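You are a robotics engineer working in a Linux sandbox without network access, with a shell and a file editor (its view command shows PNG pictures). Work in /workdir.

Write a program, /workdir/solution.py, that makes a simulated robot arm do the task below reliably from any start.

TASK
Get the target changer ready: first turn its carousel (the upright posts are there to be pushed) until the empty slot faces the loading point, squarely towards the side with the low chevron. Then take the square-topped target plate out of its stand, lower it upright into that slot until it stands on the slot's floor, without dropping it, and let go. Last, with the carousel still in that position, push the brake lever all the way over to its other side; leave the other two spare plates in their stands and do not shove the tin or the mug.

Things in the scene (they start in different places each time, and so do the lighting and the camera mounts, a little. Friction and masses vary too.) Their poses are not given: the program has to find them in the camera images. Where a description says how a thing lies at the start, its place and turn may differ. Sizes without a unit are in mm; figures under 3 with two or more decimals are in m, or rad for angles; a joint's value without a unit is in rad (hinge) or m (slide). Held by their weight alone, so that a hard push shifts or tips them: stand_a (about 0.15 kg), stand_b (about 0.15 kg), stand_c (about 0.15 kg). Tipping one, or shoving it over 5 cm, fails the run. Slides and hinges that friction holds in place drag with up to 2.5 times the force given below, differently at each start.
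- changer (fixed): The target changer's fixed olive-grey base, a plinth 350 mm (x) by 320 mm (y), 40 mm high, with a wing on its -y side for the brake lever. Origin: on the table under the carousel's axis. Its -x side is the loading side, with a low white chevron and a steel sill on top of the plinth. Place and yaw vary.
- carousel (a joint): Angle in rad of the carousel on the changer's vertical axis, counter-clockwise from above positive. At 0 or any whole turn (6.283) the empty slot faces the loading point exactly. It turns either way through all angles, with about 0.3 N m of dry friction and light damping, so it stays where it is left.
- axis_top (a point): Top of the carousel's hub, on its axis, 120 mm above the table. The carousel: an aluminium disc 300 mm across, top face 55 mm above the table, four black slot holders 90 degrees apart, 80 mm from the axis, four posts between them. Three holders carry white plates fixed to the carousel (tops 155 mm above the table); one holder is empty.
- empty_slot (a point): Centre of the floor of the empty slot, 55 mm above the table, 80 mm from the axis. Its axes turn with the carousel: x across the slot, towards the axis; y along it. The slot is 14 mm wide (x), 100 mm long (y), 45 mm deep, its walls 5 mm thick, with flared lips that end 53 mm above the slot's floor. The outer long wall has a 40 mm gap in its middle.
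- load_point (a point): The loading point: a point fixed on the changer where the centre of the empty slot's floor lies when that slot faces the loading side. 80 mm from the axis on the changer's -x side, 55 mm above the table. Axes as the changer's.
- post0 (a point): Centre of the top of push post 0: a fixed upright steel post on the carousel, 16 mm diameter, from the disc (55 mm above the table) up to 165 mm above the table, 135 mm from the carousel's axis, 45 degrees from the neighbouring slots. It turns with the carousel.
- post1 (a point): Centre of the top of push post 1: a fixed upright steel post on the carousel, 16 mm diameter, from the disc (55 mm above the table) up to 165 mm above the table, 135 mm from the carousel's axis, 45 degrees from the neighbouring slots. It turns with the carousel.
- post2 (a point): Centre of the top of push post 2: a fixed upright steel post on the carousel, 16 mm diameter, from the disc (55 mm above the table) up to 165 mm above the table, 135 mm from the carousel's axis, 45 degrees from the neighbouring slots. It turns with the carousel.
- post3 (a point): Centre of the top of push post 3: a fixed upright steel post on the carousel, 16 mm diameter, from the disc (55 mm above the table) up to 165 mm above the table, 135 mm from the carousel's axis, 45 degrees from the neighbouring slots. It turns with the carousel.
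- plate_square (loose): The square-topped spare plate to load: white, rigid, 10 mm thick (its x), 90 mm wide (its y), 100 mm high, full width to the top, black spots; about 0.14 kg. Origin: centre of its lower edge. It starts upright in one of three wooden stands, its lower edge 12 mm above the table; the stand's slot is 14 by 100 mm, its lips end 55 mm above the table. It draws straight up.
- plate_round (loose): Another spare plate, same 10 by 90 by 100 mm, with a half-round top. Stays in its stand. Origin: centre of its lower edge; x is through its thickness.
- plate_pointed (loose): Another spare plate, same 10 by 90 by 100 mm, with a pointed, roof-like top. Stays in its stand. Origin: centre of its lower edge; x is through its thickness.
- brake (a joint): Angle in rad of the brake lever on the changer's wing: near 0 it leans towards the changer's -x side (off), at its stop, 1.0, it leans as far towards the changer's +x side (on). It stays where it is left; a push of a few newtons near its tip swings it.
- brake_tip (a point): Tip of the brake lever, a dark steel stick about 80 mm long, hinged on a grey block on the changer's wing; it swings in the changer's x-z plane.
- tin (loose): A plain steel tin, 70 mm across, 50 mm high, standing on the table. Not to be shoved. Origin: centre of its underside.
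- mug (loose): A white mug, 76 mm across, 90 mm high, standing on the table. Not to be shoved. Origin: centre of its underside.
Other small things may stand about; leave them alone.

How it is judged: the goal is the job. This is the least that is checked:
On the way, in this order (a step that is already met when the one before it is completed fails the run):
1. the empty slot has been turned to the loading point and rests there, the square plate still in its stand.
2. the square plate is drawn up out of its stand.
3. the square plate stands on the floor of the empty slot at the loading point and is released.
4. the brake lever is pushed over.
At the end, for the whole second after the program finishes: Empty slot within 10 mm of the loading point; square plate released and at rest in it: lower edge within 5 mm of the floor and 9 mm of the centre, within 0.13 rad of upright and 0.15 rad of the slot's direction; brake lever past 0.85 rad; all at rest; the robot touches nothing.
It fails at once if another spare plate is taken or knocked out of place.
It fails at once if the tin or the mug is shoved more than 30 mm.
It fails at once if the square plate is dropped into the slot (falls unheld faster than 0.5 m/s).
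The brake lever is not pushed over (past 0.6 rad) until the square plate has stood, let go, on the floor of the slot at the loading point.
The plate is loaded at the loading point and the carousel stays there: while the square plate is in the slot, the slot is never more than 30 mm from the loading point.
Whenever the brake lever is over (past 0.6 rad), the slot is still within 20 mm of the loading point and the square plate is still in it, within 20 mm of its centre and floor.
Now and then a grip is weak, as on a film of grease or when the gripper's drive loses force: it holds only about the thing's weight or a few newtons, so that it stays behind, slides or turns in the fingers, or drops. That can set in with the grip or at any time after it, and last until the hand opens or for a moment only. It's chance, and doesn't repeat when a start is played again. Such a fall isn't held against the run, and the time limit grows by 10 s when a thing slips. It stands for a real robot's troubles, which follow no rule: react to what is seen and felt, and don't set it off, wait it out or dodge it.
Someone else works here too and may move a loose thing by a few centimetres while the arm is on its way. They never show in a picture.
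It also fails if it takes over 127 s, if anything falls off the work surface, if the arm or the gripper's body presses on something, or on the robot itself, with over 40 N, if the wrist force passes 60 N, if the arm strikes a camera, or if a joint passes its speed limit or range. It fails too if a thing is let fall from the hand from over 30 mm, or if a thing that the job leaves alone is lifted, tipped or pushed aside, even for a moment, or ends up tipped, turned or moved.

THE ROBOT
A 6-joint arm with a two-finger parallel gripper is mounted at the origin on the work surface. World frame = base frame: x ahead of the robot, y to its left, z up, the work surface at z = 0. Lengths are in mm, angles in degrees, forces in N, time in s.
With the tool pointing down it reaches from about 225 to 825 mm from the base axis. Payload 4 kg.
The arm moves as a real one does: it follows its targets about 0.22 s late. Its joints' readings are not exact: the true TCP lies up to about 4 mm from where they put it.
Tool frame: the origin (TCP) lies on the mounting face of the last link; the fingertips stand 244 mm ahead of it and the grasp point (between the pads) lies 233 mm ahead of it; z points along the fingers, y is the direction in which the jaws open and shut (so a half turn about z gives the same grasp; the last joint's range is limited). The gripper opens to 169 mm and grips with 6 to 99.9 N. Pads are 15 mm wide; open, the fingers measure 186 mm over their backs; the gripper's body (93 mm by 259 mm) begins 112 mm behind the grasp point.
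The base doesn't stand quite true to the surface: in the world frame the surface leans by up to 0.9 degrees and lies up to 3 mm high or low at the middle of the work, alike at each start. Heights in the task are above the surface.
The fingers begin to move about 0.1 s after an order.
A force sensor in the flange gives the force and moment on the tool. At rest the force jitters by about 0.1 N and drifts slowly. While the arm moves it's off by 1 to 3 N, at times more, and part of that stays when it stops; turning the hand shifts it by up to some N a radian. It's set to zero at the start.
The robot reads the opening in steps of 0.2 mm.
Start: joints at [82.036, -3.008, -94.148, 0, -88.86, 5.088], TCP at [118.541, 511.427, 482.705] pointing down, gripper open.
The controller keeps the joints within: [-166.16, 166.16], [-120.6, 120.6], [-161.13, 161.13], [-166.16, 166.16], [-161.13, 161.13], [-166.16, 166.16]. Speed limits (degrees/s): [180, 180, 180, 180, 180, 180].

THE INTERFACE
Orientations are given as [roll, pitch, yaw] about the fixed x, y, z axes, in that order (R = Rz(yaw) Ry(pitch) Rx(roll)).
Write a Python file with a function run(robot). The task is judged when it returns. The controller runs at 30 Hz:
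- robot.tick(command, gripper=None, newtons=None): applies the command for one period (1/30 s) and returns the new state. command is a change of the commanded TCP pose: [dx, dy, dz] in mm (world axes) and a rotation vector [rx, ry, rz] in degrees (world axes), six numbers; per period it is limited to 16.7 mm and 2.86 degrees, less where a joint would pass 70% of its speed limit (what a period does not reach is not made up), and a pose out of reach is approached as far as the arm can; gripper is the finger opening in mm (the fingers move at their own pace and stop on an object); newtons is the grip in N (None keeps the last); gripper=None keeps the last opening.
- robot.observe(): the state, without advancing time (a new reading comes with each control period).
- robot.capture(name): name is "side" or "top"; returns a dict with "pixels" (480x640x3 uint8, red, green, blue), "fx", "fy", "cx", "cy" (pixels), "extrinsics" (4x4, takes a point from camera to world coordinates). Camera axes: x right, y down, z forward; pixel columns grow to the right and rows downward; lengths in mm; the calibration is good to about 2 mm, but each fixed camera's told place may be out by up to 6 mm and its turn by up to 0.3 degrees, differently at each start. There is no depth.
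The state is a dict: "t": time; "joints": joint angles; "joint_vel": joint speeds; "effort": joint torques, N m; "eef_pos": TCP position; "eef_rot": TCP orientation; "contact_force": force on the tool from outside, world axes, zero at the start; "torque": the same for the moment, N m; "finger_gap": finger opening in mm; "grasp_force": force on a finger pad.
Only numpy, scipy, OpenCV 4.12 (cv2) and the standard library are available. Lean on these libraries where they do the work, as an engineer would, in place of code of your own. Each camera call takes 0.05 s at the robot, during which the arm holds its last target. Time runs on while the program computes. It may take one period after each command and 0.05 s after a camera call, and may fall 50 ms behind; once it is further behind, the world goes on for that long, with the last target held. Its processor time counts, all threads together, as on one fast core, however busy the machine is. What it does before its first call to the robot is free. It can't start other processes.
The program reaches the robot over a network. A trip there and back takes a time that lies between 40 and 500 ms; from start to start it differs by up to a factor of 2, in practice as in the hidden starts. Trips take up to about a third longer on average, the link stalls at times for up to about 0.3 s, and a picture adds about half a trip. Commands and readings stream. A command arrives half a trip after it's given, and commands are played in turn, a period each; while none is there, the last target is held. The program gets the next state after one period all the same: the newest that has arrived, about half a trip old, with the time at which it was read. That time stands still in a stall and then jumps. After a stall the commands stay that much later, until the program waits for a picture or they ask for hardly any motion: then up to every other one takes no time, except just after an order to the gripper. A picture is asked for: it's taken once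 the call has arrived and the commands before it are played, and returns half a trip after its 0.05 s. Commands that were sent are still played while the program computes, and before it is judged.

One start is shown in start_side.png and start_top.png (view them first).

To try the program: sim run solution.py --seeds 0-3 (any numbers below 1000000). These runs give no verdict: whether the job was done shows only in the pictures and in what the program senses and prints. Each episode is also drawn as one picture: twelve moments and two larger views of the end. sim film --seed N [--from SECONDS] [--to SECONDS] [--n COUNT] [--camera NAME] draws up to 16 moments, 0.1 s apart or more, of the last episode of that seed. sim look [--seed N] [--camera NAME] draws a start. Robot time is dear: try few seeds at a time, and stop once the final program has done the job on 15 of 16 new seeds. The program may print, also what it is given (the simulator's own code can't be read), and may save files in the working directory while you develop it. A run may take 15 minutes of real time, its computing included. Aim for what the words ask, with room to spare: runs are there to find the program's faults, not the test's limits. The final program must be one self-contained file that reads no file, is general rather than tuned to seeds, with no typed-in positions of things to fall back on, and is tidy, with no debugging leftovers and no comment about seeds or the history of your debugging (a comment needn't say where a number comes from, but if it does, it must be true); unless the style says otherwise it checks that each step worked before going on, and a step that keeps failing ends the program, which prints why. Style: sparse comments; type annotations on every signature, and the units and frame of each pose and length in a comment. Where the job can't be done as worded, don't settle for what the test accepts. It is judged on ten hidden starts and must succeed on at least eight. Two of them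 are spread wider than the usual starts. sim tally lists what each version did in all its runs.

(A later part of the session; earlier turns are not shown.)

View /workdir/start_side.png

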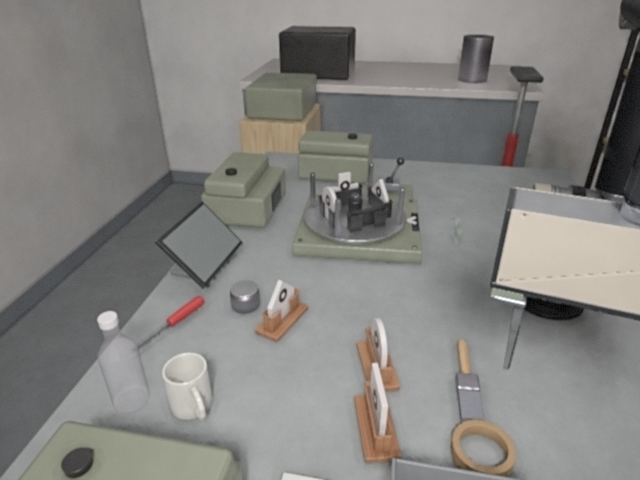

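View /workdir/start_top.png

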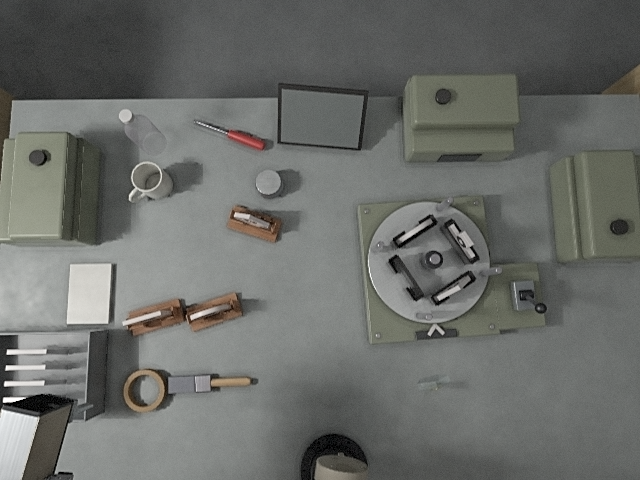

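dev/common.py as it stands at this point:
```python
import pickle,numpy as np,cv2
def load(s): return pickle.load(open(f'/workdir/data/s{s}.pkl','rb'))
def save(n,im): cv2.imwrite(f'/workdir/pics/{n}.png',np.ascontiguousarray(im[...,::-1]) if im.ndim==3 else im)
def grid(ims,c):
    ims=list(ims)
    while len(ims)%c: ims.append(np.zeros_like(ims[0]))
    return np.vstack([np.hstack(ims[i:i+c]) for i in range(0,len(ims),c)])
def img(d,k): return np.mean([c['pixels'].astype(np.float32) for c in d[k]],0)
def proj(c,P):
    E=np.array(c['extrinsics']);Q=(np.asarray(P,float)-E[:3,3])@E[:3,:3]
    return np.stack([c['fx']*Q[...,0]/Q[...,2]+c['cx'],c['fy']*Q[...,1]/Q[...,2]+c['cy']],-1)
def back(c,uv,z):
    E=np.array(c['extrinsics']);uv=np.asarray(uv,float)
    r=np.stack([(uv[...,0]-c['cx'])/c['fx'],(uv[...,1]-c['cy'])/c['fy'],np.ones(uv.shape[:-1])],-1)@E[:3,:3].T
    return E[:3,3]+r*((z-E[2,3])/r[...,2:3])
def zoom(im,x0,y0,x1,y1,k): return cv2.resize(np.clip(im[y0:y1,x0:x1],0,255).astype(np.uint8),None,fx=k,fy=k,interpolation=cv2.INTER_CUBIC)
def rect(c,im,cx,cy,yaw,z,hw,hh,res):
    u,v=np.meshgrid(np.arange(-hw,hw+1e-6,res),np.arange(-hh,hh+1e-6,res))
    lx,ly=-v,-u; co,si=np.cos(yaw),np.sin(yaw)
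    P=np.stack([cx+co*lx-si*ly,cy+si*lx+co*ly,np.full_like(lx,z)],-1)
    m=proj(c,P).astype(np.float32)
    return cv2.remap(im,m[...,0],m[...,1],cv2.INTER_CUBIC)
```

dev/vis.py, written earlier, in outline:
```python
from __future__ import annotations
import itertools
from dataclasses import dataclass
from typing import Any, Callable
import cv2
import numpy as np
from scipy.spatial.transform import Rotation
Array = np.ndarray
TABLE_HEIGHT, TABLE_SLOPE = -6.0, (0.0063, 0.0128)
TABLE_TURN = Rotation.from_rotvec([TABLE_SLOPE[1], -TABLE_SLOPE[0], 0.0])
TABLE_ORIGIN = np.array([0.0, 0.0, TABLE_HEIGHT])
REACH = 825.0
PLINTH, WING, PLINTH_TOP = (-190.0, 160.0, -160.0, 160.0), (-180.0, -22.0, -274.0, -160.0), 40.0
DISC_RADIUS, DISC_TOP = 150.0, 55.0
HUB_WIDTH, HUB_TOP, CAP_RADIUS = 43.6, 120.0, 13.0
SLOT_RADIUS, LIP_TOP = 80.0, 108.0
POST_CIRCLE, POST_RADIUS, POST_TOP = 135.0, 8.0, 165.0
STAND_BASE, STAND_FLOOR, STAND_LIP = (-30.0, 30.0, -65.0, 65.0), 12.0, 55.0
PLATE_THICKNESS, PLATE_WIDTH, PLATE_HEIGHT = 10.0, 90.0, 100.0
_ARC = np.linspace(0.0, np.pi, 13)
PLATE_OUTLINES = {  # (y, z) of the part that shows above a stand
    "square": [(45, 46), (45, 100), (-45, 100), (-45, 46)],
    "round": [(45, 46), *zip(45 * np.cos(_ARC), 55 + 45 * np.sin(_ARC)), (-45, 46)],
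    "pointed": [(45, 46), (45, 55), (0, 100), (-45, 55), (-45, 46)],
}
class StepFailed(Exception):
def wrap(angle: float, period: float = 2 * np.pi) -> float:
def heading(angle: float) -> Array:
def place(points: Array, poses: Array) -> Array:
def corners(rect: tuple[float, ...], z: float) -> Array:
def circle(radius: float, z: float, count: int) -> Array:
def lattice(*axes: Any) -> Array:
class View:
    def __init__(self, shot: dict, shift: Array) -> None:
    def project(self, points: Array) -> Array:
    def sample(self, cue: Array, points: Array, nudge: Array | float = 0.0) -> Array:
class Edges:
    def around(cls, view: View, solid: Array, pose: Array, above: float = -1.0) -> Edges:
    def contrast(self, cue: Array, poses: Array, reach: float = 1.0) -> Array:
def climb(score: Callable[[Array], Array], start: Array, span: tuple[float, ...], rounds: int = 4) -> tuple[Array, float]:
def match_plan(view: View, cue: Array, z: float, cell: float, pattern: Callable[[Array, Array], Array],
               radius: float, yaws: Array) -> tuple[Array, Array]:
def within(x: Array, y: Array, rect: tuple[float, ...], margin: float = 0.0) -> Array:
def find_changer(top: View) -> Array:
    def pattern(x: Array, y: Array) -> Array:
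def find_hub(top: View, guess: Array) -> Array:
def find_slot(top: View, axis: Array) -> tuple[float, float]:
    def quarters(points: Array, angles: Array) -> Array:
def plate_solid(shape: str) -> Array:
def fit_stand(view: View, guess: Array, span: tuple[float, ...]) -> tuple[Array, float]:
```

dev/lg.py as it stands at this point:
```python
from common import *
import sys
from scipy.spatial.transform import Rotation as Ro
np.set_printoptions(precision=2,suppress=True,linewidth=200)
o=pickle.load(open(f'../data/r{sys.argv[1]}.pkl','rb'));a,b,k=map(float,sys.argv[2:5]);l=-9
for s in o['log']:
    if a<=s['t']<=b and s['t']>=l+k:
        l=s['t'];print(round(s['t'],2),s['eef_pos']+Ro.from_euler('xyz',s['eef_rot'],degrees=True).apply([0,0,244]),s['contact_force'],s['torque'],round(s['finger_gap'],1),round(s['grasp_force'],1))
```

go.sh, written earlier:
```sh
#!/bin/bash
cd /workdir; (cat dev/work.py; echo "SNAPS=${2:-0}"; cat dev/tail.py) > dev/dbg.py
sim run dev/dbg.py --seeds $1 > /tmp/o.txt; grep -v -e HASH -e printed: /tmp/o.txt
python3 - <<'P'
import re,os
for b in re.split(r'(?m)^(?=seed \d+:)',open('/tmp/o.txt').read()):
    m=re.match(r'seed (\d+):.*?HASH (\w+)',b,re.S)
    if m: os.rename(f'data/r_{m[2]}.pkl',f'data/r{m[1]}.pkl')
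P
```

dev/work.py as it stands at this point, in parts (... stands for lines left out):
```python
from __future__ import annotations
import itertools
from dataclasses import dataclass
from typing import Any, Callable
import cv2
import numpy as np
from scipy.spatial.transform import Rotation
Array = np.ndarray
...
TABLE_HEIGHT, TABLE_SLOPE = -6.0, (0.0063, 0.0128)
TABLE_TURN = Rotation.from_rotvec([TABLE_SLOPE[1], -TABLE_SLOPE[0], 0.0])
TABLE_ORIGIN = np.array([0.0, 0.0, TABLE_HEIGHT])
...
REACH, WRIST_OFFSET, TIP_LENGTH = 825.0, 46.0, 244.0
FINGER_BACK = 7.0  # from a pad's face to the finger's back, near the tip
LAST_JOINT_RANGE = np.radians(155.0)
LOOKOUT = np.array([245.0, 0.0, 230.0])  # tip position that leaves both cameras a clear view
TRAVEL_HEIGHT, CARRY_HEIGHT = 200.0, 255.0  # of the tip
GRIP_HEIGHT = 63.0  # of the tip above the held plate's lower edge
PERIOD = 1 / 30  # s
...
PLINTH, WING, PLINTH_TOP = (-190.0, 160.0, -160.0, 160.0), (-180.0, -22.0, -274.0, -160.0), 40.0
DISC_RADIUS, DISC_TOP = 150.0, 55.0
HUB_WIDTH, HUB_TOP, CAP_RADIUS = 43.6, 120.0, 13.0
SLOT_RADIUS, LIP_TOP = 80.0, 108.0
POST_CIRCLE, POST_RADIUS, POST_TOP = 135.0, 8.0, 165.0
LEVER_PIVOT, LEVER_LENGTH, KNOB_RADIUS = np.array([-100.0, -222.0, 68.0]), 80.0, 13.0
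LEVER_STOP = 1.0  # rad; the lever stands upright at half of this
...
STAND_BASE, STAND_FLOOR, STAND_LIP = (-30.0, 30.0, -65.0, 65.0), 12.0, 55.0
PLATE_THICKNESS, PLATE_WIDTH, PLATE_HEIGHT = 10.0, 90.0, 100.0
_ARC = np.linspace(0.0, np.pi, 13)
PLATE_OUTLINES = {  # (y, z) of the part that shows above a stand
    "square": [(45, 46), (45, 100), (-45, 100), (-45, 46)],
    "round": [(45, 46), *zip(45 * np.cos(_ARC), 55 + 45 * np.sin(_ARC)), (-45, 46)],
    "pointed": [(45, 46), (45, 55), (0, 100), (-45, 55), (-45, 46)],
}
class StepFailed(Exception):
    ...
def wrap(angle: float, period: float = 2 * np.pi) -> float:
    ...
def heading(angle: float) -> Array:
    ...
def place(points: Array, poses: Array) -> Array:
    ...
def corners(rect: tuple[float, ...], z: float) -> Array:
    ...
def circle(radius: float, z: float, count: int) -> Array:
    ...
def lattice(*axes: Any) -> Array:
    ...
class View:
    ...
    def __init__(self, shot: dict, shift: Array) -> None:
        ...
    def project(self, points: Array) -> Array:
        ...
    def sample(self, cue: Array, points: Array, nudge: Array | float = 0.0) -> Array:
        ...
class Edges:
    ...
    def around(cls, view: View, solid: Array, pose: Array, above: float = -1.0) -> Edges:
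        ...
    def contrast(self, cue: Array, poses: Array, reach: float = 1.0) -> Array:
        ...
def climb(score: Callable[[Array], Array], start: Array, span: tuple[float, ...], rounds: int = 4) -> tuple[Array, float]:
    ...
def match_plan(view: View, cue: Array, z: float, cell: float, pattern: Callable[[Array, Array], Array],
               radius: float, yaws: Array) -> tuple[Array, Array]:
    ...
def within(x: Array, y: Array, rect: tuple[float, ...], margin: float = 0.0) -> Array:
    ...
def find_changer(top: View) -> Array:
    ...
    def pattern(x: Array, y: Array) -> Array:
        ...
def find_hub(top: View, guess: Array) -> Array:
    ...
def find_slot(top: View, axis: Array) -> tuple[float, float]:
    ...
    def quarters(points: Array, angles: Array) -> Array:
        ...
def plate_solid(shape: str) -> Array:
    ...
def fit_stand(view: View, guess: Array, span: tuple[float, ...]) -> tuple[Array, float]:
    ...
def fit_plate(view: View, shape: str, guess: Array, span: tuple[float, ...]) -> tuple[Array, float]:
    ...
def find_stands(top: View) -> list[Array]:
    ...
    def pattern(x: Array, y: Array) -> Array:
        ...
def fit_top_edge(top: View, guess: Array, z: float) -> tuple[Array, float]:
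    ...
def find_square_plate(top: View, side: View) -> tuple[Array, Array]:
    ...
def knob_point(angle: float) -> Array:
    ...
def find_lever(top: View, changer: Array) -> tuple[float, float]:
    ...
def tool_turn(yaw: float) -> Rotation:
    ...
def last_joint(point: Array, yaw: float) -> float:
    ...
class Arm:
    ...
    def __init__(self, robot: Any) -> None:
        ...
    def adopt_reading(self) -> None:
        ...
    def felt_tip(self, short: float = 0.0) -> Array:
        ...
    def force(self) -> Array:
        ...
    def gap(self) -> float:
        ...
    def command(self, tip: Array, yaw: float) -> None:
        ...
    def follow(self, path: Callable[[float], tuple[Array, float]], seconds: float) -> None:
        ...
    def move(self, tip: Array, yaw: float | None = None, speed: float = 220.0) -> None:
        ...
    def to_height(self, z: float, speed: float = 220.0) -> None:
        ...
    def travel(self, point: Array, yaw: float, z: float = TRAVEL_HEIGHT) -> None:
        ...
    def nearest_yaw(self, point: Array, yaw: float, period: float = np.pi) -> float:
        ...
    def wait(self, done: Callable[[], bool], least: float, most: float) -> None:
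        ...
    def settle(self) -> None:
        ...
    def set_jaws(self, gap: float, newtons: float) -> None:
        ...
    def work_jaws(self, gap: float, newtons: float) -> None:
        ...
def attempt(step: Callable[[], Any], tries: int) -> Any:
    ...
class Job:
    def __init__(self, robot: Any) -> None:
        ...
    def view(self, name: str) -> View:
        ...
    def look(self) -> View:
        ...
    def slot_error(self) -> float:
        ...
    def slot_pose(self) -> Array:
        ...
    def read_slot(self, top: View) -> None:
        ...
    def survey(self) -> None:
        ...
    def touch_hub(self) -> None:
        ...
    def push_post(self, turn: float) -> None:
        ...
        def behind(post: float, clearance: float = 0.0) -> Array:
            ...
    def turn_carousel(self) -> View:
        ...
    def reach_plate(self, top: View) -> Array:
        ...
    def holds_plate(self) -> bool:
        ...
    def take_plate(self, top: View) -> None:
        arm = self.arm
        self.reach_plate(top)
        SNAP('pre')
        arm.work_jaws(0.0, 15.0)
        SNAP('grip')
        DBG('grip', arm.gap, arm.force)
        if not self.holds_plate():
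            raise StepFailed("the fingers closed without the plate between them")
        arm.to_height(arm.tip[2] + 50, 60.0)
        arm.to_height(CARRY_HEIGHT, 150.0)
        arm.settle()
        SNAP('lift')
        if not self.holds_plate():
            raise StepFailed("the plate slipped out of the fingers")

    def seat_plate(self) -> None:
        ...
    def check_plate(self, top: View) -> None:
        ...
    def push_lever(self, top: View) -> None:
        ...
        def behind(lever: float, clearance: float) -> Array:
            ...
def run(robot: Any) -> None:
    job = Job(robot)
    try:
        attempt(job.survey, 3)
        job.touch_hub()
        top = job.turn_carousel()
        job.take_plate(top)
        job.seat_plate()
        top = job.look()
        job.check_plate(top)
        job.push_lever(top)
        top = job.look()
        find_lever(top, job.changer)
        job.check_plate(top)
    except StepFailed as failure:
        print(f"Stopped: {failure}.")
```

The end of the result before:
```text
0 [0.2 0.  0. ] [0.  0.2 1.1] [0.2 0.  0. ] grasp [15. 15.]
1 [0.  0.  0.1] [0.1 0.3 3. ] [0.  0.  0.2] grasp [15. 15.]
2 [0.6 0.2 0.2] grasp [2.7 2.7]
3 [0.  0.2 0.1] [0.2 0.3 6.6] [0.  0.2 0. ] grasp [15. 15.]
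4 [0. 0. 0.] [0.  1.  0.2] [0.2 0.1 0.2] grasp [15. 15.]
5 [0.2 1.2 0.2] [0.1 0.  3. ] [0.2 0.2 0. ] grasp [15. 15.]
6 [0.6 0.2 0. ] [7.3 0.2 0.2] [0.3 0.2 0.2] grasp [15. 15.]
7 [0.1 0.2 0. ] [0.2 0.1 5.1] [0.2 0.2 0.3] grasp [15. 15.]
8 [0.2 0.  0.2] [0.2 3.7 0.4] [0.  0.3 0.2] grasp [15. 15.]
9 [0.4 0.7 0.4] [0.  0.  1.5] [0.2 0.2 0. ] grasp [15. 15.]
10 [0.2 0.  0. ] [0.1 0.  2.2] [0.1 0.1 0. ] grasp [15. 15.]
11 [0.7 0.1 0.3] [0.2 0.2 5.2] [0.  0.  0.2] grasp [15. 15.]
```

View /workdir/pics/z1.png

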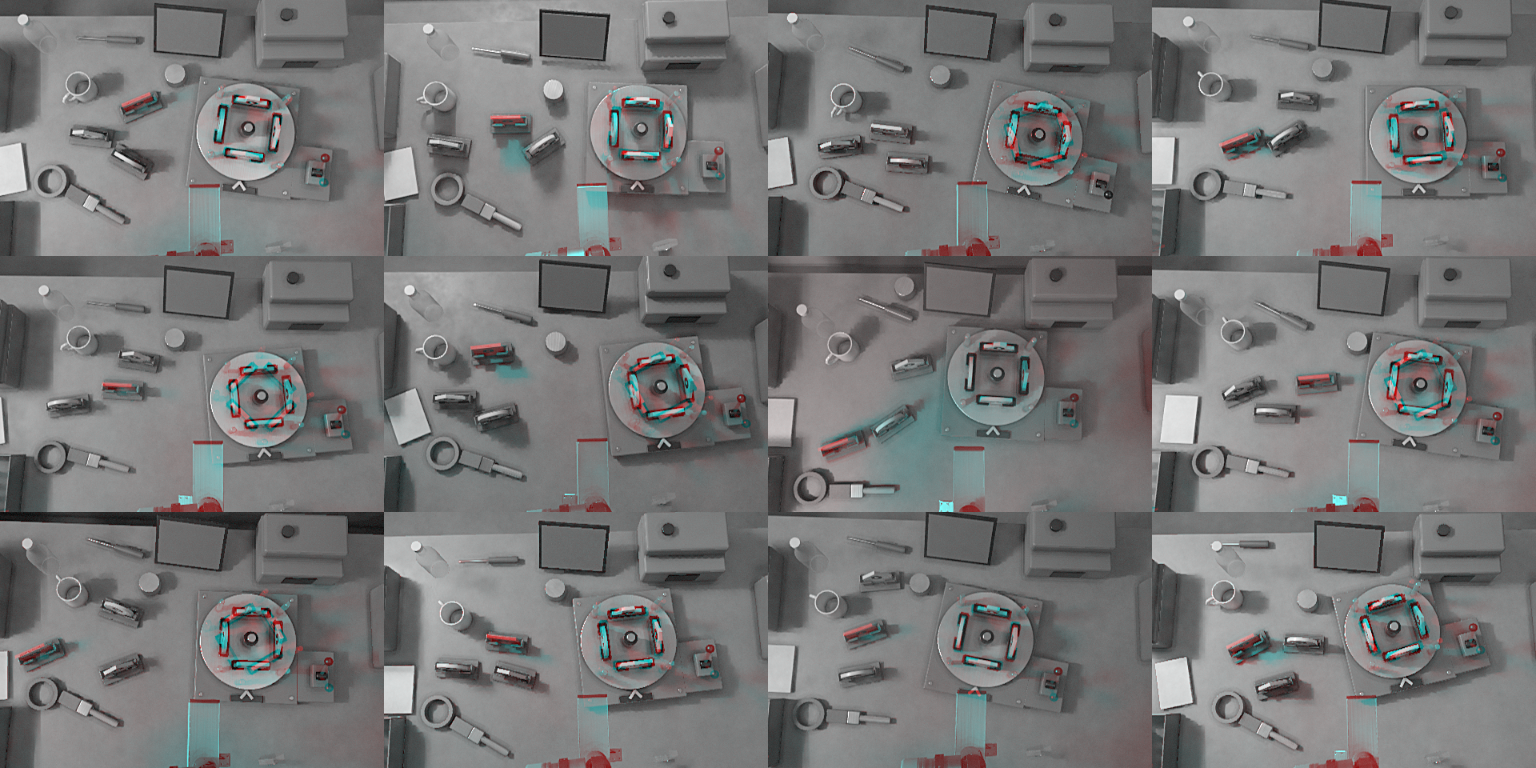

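```bash
cd /workdir/dev; cat > mv2.py <<'E'
from common import *
from vis import *
import sys
np.set_printoptions(precision=1,suppress=True,linewidth=200)
ims=[]
for s in sys.argv[1:]:
    o=pickle.load(open(f'../data/r{s}.pkl','rb'));T=[c for c in o['caps'] if c[1]=='top'];S=[c for c in o['caps'] if c[1]=='side']
    p=[m[1][3] for m in o['msgs'] if m[1][0]=='square'][-1];sh=[m[1][1] for m in o['msgs'] if m[1][0]=='shift'][0]
    V=[View(c[2],np.zeros(2)) for c in S];p0=fit_stand(V[0],p,(21,21,.03))[0]
    print(s,*[(fit_stand(v,p0,(9,9,.1))[0]-p0)*[1,1,57] for v in V[1:]])
    x,y=V[0].project(np.r_[p0[:2],30]).astype(int)
    ims+=[zoom(S[k][2]['pixels'],x-40,y-40,x+40,y+40,4) for k in(0,-1)]
    x,y=View(T[1][2],sh).project(np.r_[p[:2],30]).astype(int)
    ims+=[zoom(T[k][2]['pixels'],x-40,y-40,x+40,y+40,4) for k in(1,-1)]
save('z1',grid(ims,4))
E
python3 mv2.py 3 6 7 11; python3 lg.py 3 32.8 35 .05
```

View /workdir/pics/z1.png

```text
3 [ 0.   0.  -0.1] [ 0.4 -0.4 -0.3] [-5.2 -2.2 -0.1] [-4.8 -2.   0.2] [-4.8 -2.   0.3]
6 [ 0.  -0.2 -0.1] [-0.2  0.4  0.3] [-7.  -2.2  1.1] [-6.2 -2.2  1.5] [-6.  -2.6  1.3]
7 [-0.3 -0.  -0.2] [-0.3  0.1 -0.4] [-2.   0.2  0.4] [-4.  -0.4 -0.1] [-4.  -0.4 -0.3]
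11 [-0.2 -0.   0.2] [ 0.  -0.4  0.4] [-4.2 -1.8  2.4] [-4.4 -2.3  1.7] [-4.2 -1.8  2.2]
32.83 [487.57 361.39  76.51] [-0.79  0.18 -0.36] [-0.01  0.04  0.01] 9.8 15.0
32.91 [487.6  361.42  76.53] [-0.59  0.13 -0.18] [-0.01  0.04  0.  ] 9.8 15.0
32.96 [487.6  361.41  76.53] [-0.61  0.39 -0.22] [-0.01  0.04  0.01] 9.8 15.0
33.02 [487.59 361.42  76.54] [-0.71  0.37 -0.05] [-0.02  0.04  0.01] 9.8 15.0
33.1 [487.57 361.4   76.5 ] [-0.51  0.11 -0.17] [-0.01  0.03  0.01] 9.8 15.0
33.15 [487.6  361.4   76.53] [-0.63 -0.09 -0.35] [0.   0.03 0.02] 9.8 15.0
33.22 [486.96 360.87  77.19] [-1.27  0.19 -3.5 ] [-0.03  0.03  0.  ] 9.8 15.0
33.32 [485.96 360.03  82.76] [-0.84 -0.87 -1.79] [-0.05  0.04  0.01] 9.8 15.0
33.37 [486.17 360.22  86.94] [-0.67 -0.55 -2.23] [-0.05  0.04  0.01] 9.8 15.0
33.42 [486.87 360.82  92.24] [-0.83 -0.6  -2.48] [-0.02  0.02  0.02] 9.8 15.0
33.48 [487.7  361.55  97.74] [-1.59 -0.1  -1.95] [-0.01  0.03  0.  ] 9.8 15.0
33.55 [488.32 362.09 103.96] [-0.32 -0.27 -1.15] [-0.03  0.06 -0.  ] 9.8 15.0
33.63 [488.24 362.03 111.14] [-0.86  0.96 -2.34] [-0.03  0.04  0.  ] 9.8 15.0
33.7 [488.21 362.   116.15] [-0.54  0.74 -1.77] [-0.01  0.03  0.01] 9.8 15.0
33.75 [488.18 361.97 119.29] [-0.3  -0.02 -1.55] [-0.02  0.03  0.01] 9.8 15.0
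33.82 [488.14 361.93 122.49] [-0.86  0.75 -1.72] [-0.02  0.02 -0.  ] 9.8 15.0
33.87 [488.03 361.83 124.23] [-0.88  0.71 -2.19] [-0.02  0.02  0.  ] 9.8 15.0
33.92 [487.79 361.68 126.21] [-0.64  0.17 -2.89] [-0.02  0.01  0.  ] 9.8 15.0
34.0 [487.52 361.44 130.13] [-0.53  0.11 -2.64] [-0.03  0.03  0.  ] 9.8 15.0
34.11 [487.41 361.36 140.54] [-0.41 -0.06 -2.68] [-0.03  0.02  0.01] 9.8 15.0
34.17 [487.5  361.41 149.8 ] [-0.63  0.04 -2.89] [-0.01  0.04 -0.01] 9.8 15.0
34.24 [487.68 361.44 160.84] [-0.97  0.46 -3.18] [-0.02  0.01  0.01] 9.8 15.0
34.32 [487.83 361.41 174.56] [-0.04  0.16 -2.38] [-0.03  0.02  0.01] 9.8 15.0
34.4 [487.87 361.33 189.73] [-1.28 -0.24 -2.8 ] [-0.02  0.03  0.01] 9.8 15.0
34.47 [487.8  361.15 202.01] [-0.81  0.44 -2.09] [-0.03  0.03  0.  ] 9.8 15.0
34.52 [487.77 361.06 212.77] [-0.42  0.66 -1.34] [-0.01  0.02  0.01] 9.8 15.0
34.59 [487.78 360.95 224.52] [-0.82  0.42 -1.75] [-0.03  0.02  0.  ] 9.8 15.0
34.64 [487.71 360.85 232.5 ] [-0.59  0.38 -1.29] [-0.03  0.03  0.  ] 9.8 15.0
34.71 [487.64 360.67 241.47] [-0.79  0.21 -1.18] [-0.04  0.03  0.01] 9.8 15.0
34.77 [487.55 360.48 247.32] [-1.2   0.61 -1.1 ] [-0.02  0.03  0.01] 9.8 15.0
34.85 [487.39 360.21 252.28] [-0.82  0.18 -1.39] [-0.03  0.02  0.01] 9.8 15.0
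34.92 [487.19 359.95 254.22] [-0.41  0.14 -1.5 ] [-0.03  0.03  0.01] 9.8 15.0
34.98 [487.11 359.82 255.17] [-0.77  0.32 -1.61] [-0.04  0.02  0.01] 9.8 15.0
```

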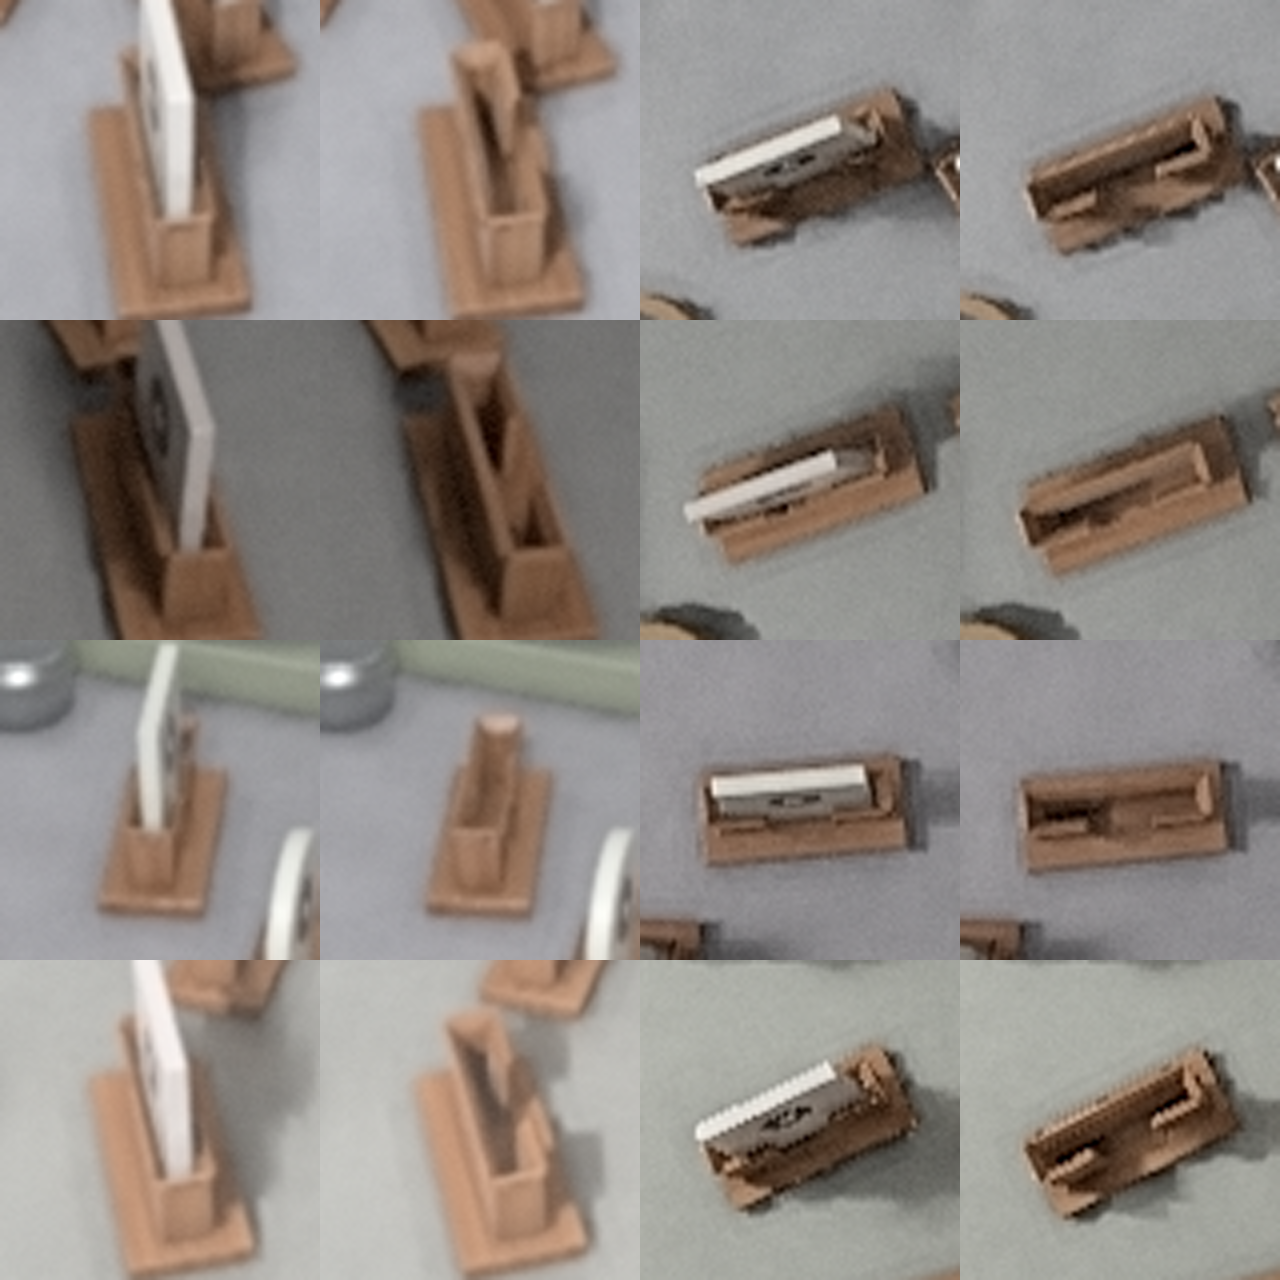

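```bash
cd /workdir/dev; cp work.py work0.py; python3 - <<'E'
s=open('work.py').read()
s=s.replace("""        arm.to_height(arm.tip[2] + 50, 60.0)
""","""        for dz in (2,4,8,12,14,15):
            arm.to_height(arm.tip[2] + dz, 8.0);arm.settle();SNAP('l');DBG('l',arm.felt_tip()-arm.tip,arm.force)
        raise StepFailed('test')
""")
s=s.replace("top = job.turn_carousel()","top = job.look()")
open('work.py','w').write(s)
E
./go.sh 6 1; cp work0.py work.py; python3 - <<'E'
from common import *
from vis import *
np.set_printoptions(precision=1,suppress=True,linewidth=200)
o=pickle.load(open(f'../data/r6.pkl','rb'));S=[c for c in o['caps'] if c[1]=='side']
p=[m[1][3] for m in o['msgs'] if m[1][0]=='square'][-1]
V=[View(c[2],np.zeros(2)) for c in S];p0=fit_stand(V[0],p,(21,21,.03))[0]
print(*[(fit_stand(v,p0,(9,9,.1))[0]-p0)*[1,1,57] for v in V[1:]])
x,y=V[0].project(np.r_[p0[:2],70]).astype(int)
save('z1',grid([zoom(c[2]['pixels']*1.6,x-35,y-70,x+35,y+50,5) for c in S[2:]],4))
E
```

View /workdir/pics/z1.png

```text
seed 6: ran (38.53 s, 0.49 s of it while the program computed)
  peaks (forces smoothed over 0.04 s; joint_speed as a share of its limit): {'wrist_N': 7.94, 'joint_speed': 0.39}
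      0.0 slot err -90.38 0.78
      9.0 hub 43.82 2.98 3.09
     13.4 hub 43.82 -0.65 -0.76
     13.4 shift [ 2.65 -1.76]
     16.6 square [0.17, -0.32, -0.54] [378.19 370.53   0.37] [378.4  370.4    0.35] 0.8
     19.9 moved [ 0.  0. -0.]
     23.4 grip 9.81 [-1.07 -8.26  0.34]
     25.3 l [-0.37  0.14 -0.25] [-0.92 -8.03 -1.24]
     26.9 l [-0.2   0.09 -0.31] [-0.87 -7.72 -1.89]
     28.8 l [-0.21  0.13 -0.43] [-0.96 -8.17 -1.9 ]
     31.2 l [-0.15  0.09 -0.47] [-1.19 -7.81 -1.62]
     33.8 l [-0.06  0.06 -0.41] [-0.82 -7.8  -1.58]
     36.6 l [-0.11  0.09 -0.23] [-1.1  -8.18 -2.03]
    Stopped: test.
seed 6 drawn, picture: /workdir/pics/film_38_6.png
1 run
[0. 0. 0.] [0.  1.  0.8] [-6.2 -1.6  1.5] [-6.4 -1.6  1.4] [-6.4 -1.8  1.2] [-6.4 -1.8  1.2] [-6.2 -1.6  1.5] [-6.2 -1.8  1.3] [-6.4 -1.8  1. ]
```

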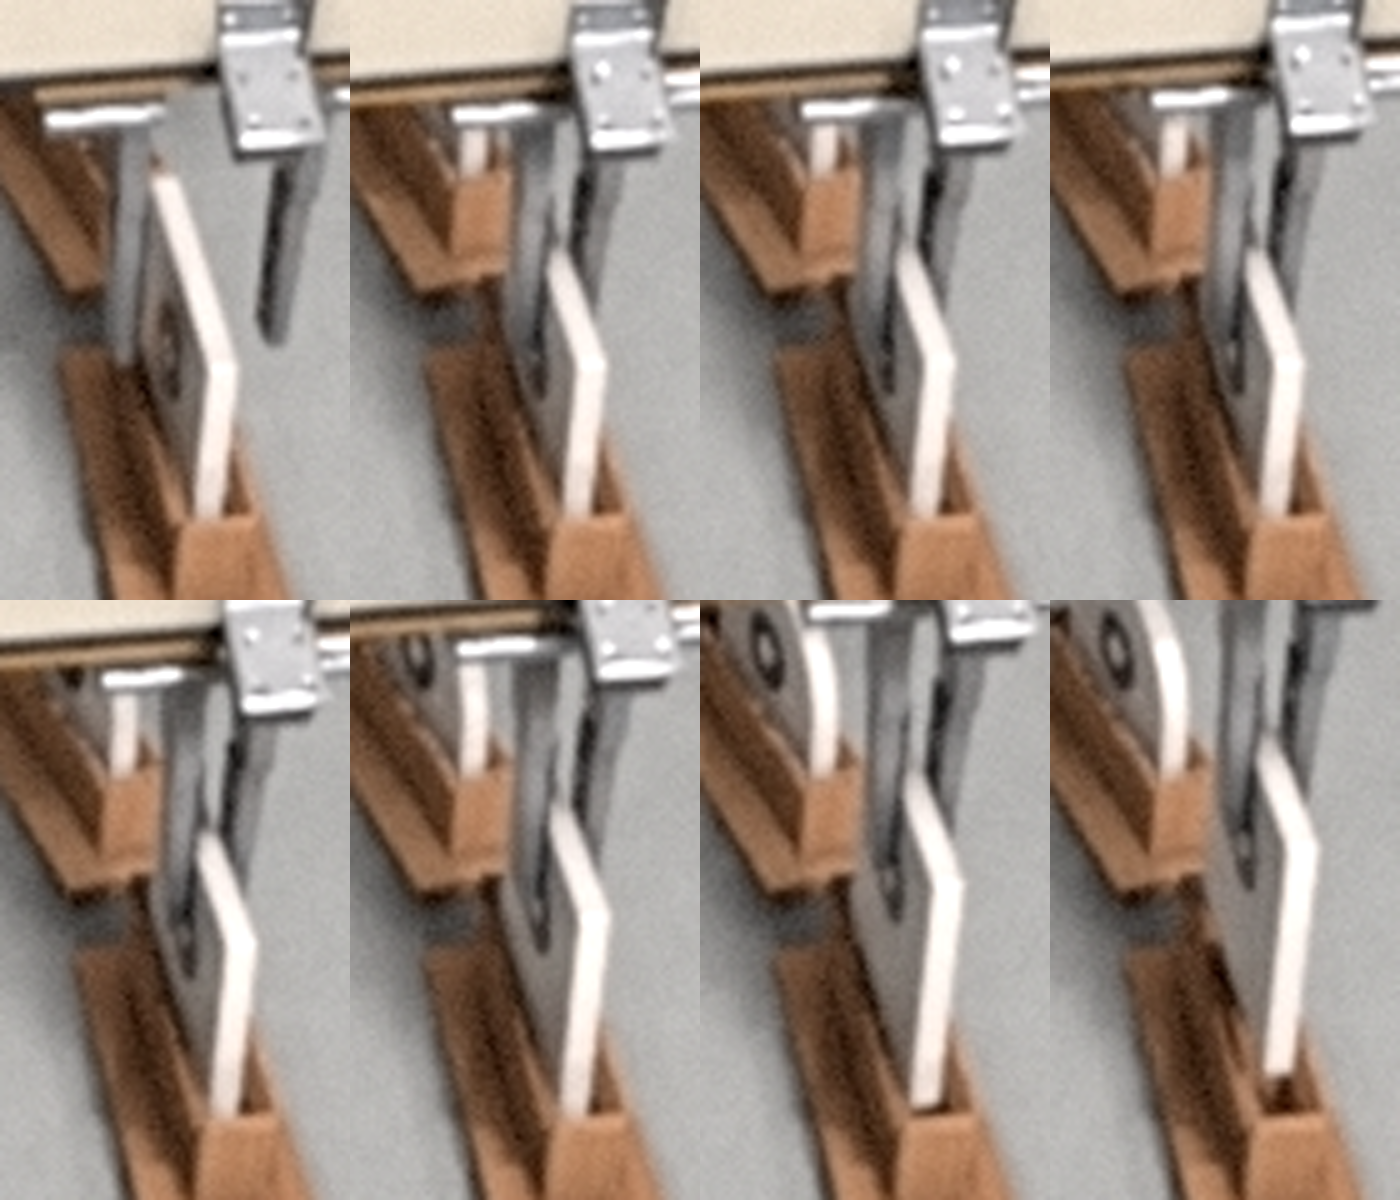

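```bash
cd /workdir/dev; cat > lat.py <<'E'
from common import *
from vis import *
import sys
from scipy.spatial.transform import Rotation as Ro
np.set_printoptions(precision=1,suppress=True,linewidth=200)
ims=[]
for s in sys.argv[1:]:
    o=pickle.load(open(f'../data/r{s}.pkl','rb'));S=[c for c in o['caps'] if c[1]=='side']
    p=[m[1][2] for m in o['msgs'] if m[1][0]=='square'][-1];sh=[m[1][1] for m in o['msgs'] if m[1][0]=='shift'][0]
    V={c[0]:View(c[2],np.zeros(2)) for c in S};v0=View(S[0][2],np.zeros(2));p0=fit_stand(v0,p,(21,21,.03))[0];p0[2]=p[2];p0=fit_plate(v0,'square',p0,(4,8,0))[0]
    e=Edges.around(v0,plate_solid('square'),p0,63);j=np.r_[heading(p[2]),0];d=np.arange(-9,9,.1)
    f=lambda v:d[np.argmax(np.tanh(e.contrast(v.light,p0+np.outer(d,j))/.25).mean(-1))]
    st=[c for c in S if c[0]=='pre'][0][3]
    tip=TABLE_TURN.inv().apply(st['eef_pos']+Ro.from_euler('xyz',st['eef_rot'],degrees=True).apply([0,0,244])-TABLE_ORIGIN)
    print(s,p[:2],round(p[2],2),'shift',sh,'yaw',st['eef_rot'][2].round(),'tip-p',((tip-p)@j).round(1),'lat err',round(f(V['grip'])-f(V['pre']),1))
    c=S[1];x,y=proj(c[2],c[3]['eef_pos']-[0,0,150]).astype(int)
    ims.append(zoom(np.pad(c[2]['pixels'],((200,200),(200,200),(0,0))),x+200-150,y+200-110,x+200+150,y+200+110,1.6))
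save('z1',grid(ims,4))
E
python3 lat.py 0 1 2 3 4 5 6 7 8 9 10 11
```

View /workdir/pics/z1.png

```text
0 [635.7 172.3] 0.41 shift [-3.2 -4.4] yaw 113.0 tip-p 0.1 lat err -0.9
1 [590.5 225.4] -0.02 shift [  4.6 -12.8] yaw 89.0 tip-p 0.1 lat err -2.2
2 [547.4 228.8] -0.1 shift [-6.3 -4. ] yaw 84.0 tip-p 0.0 lat err -2.4
3 [489.1 364.1] 0.4 shift [-0.8  0.1] yaw 113.0 tip-p -0.7 lat err -3.5
4 [553.  251.5] -0.05 shift [ 5.8 -4.1] yaw -93.0 tip-p 0.0 lat err 1.0
5 [662.  279.8] 0.09 shift [ 2.2 -4.3] yaw -85.0 tip-p 0.1 lat err -0.9
6 [378.2 370.5] 0.36 shift [ 2.7 -1.8] yaw -69.0 tip-p -0.0 lat err -6.5
7 [567.5 123.6] 0.11 shift [ 1.7 -2.5] yaw -84.0 tip-p -0.4 lat err -3.9
8 [505.9 475.3] 0.44 shift [ 0.4 -0.7] yaw 115.0 tip-p -0.7 lat err -1.9
9 [568.5 238. ] -0.15 shift [-5.5 -5.7] yaw 82.0 tip-p 0.0 lat err -0.5
10 [554.7 311.1] 0.36 shift [ 1.6 -3.2] yaw 111.0 tip-p 0.1 lat err -1.3
11 [552.5 343.5] 0.45 shift [ 6.9 -3.2] yaw -64.0 tip-p -0.1 lat err -3.6
```

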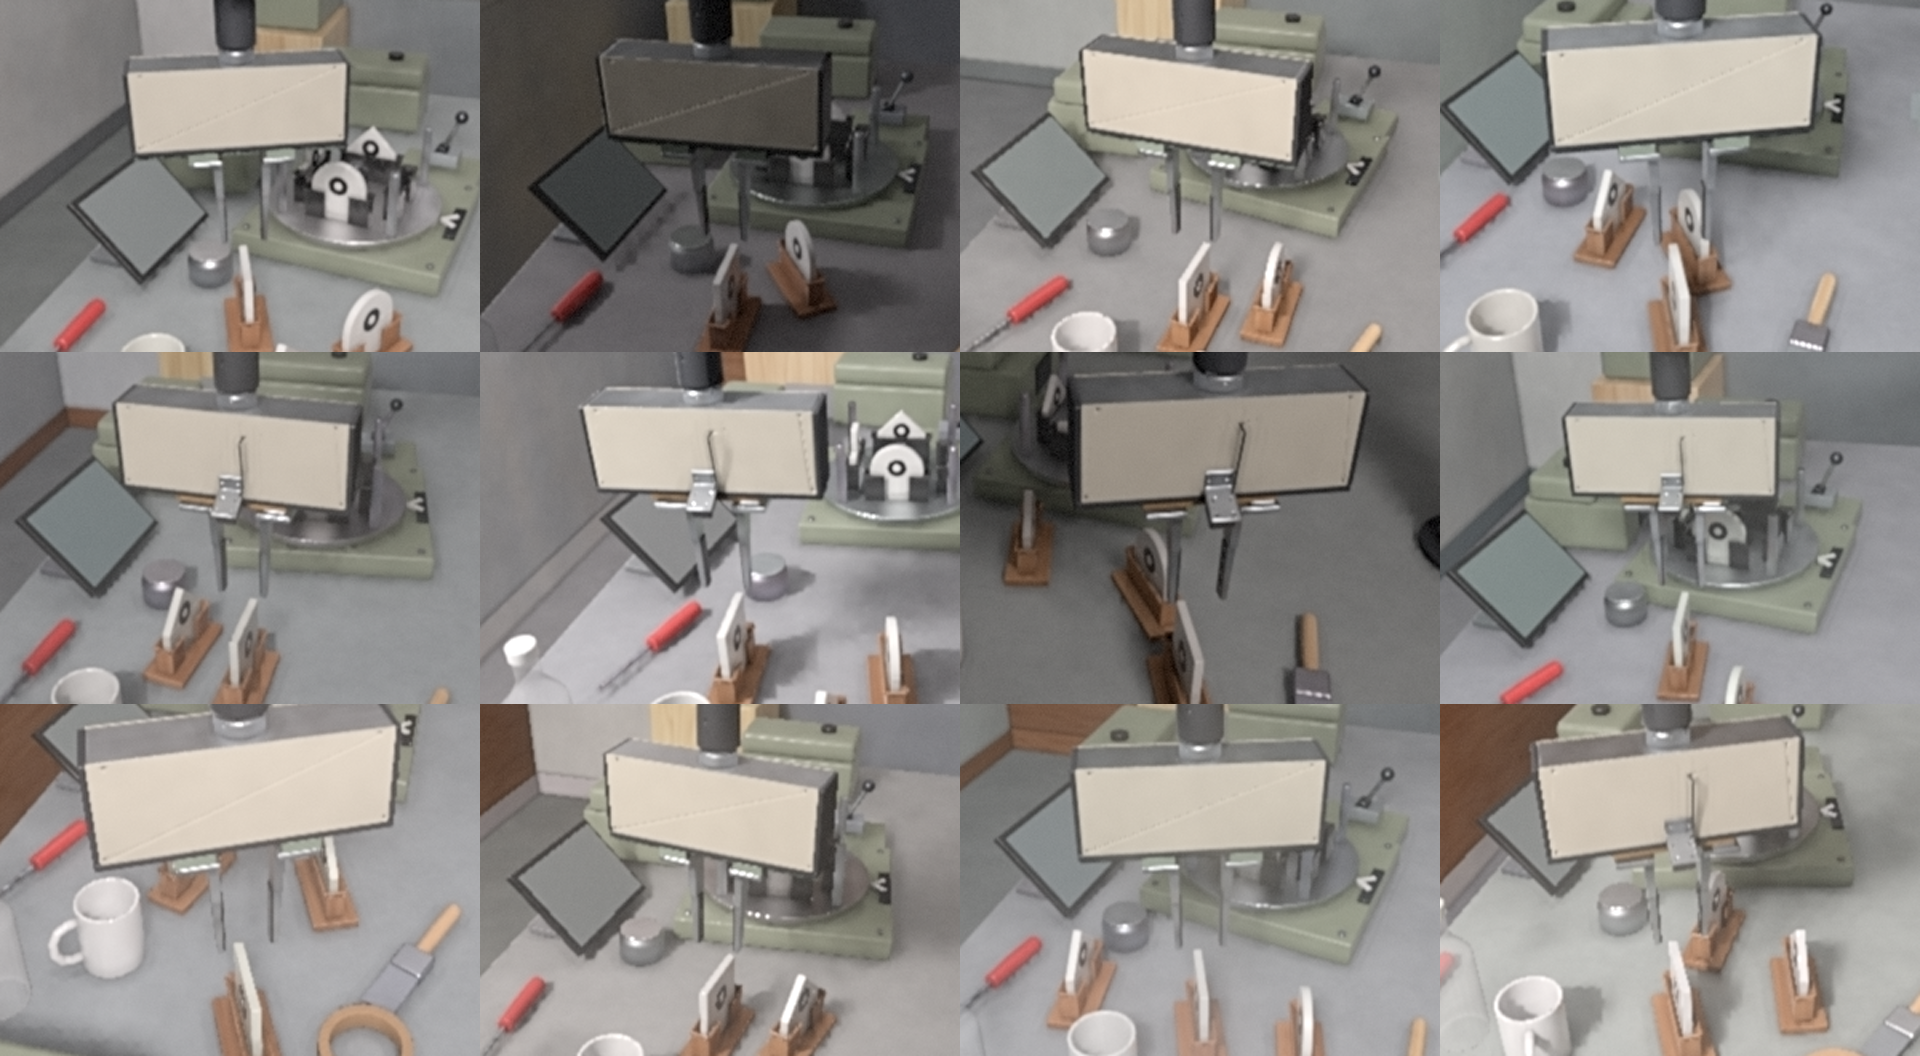

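```bash
cd /workdir/dev; cat > pan.py <<'E'
from common import *
from vis import *
import sys
from scipy.spatial.transform import Rotation as Ro
from scipy.optimize import least_squares
np.set_printoptions(precision=1,suppress=True,linewidth=200)
err=dict(enumerate([-.9,-2.2,-2.4,-3.5,1,-.9,-6.5,-3.9,-1.9,-.5,-1.3,-3.6]))
D=[]
for s in range(12):
    o=pickle.load(open(f'../data/r{s}.pkl','rb'));S=[c for c in o['caps'] if c[1]=='side']
    p=[m[1][2] for m in o['msgs'] if m[1][0]=='square'][-1]
    c=[c for c in S if c[0]=='pre'][0];st=c[3];v=View(c[2],np.zeros(2))
    tip=TABLE_TURN.inv().apply(st['eef_pos']+Ro.from_euler('xyz',st['eef_rot'],degrees=True).apply([0,0,244])-TABLE_ORIGIN)
    rgb=c[2]['pixels'].astype(float);m=(np.log(rgb[...,0]+5)-np.log(rgb[...,2]+5)>.09)
    u=v.project(np.r_[tip[:2]+35*heading(p[2]+np.pi/2)+50*heading(p[2]),tip[2]+170]).astype(int)
    L=cv2.GaussianBlur(v.light,(0,0),.5);m=(L>np.median(L[u[1]-5:u[1]+5,u[0]-5:u[0]+5])-.35).astype(np.uint8)&m
    m=cv2.morphologyEx(m,cv2.MORPH_OPEN,np.ones((5,5)));n,lab=cv2.connectedComponents(m);m=(lab==lab[u[1],u[0]]).astype(np.uint8)
    h=cv2.convexHull(cv2.findNonZero(m));q=cv2.approxPolyN(h,4).reshape(4,2).astype(float)
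    q=q[np.argsort(q[:,0])];q=np.vstack([q[:2][np.argsort(q[:2,1])],q[2:][np.argsort(q[2:,1])]])
    D.append((s,v,tip,p,q,st['eef_rot'][2]>0,S))
for flip in(True,False):
  def res(k):
    a,b,h0,h1,c0=k
    return np.concatenate([(v.project(place([[c0+a,b,tip[2]+h1],[c0+a,b,tip[2]+h0],[c0-a,b,tip[2]+h1],[c0-a,b,tip[2]+h0]],np.r_[tip[:2],p[2]]))-q).ravel() for s,v,tip,p,q,f,S in D if f==flip])
  r=least_squares(res,[120,30,130,220,0],loss='soft_l1');print(flip,r.x);print(r.fun.reshape(-1,8))
E
python3 pan.py
```

```text
True [122.3  33.4 147.7 242.   -1.5]
[[-0.5 -2.1  0.3 -0.6 -0.8 -0.6 -0.3 -0.4]
 [-0.9 -0.1 -0.7 -0.5 -2.1  0.1 -0.4  0.7]
 [ 5.1  1.4  4.7 -1.   2.2  0.5  2.4 -1.5]
 [-0.4  0.5  0.1  3.9  1.2  0.8  1.9  4.5]
 [-0.9  4.6 -1.7  4.  -2.8  5.8 -3.2  4.2]
 [ 3.  -2.7  2.1 -5.2  0.3 -2.  -0.2 -3.9]
 [ 0.8 -2.2  0.9 -0.3  1.9 -0.3  0.8  0.2]]
False [122.4  29.8 148.6 242.4  -0.4]
[[-0.  -1.9 -0.9 -3.2 -1.6 -0.9 -0.8 -2.4]
 [-1.3  0.4 -0.   0.7  0.8 -0.3  0.4  0.4]
 [-0.2  0.  -0.4 -1.6 -3.3  1.3 -3.4 -1. ]
 [-0.5 -2.2  0.5  2.1  3.3 -1.7  2.5  2.7]
 [ 3.8  3.8  4.3 -0.3  1.   6.7  1.1  1.9]]
```

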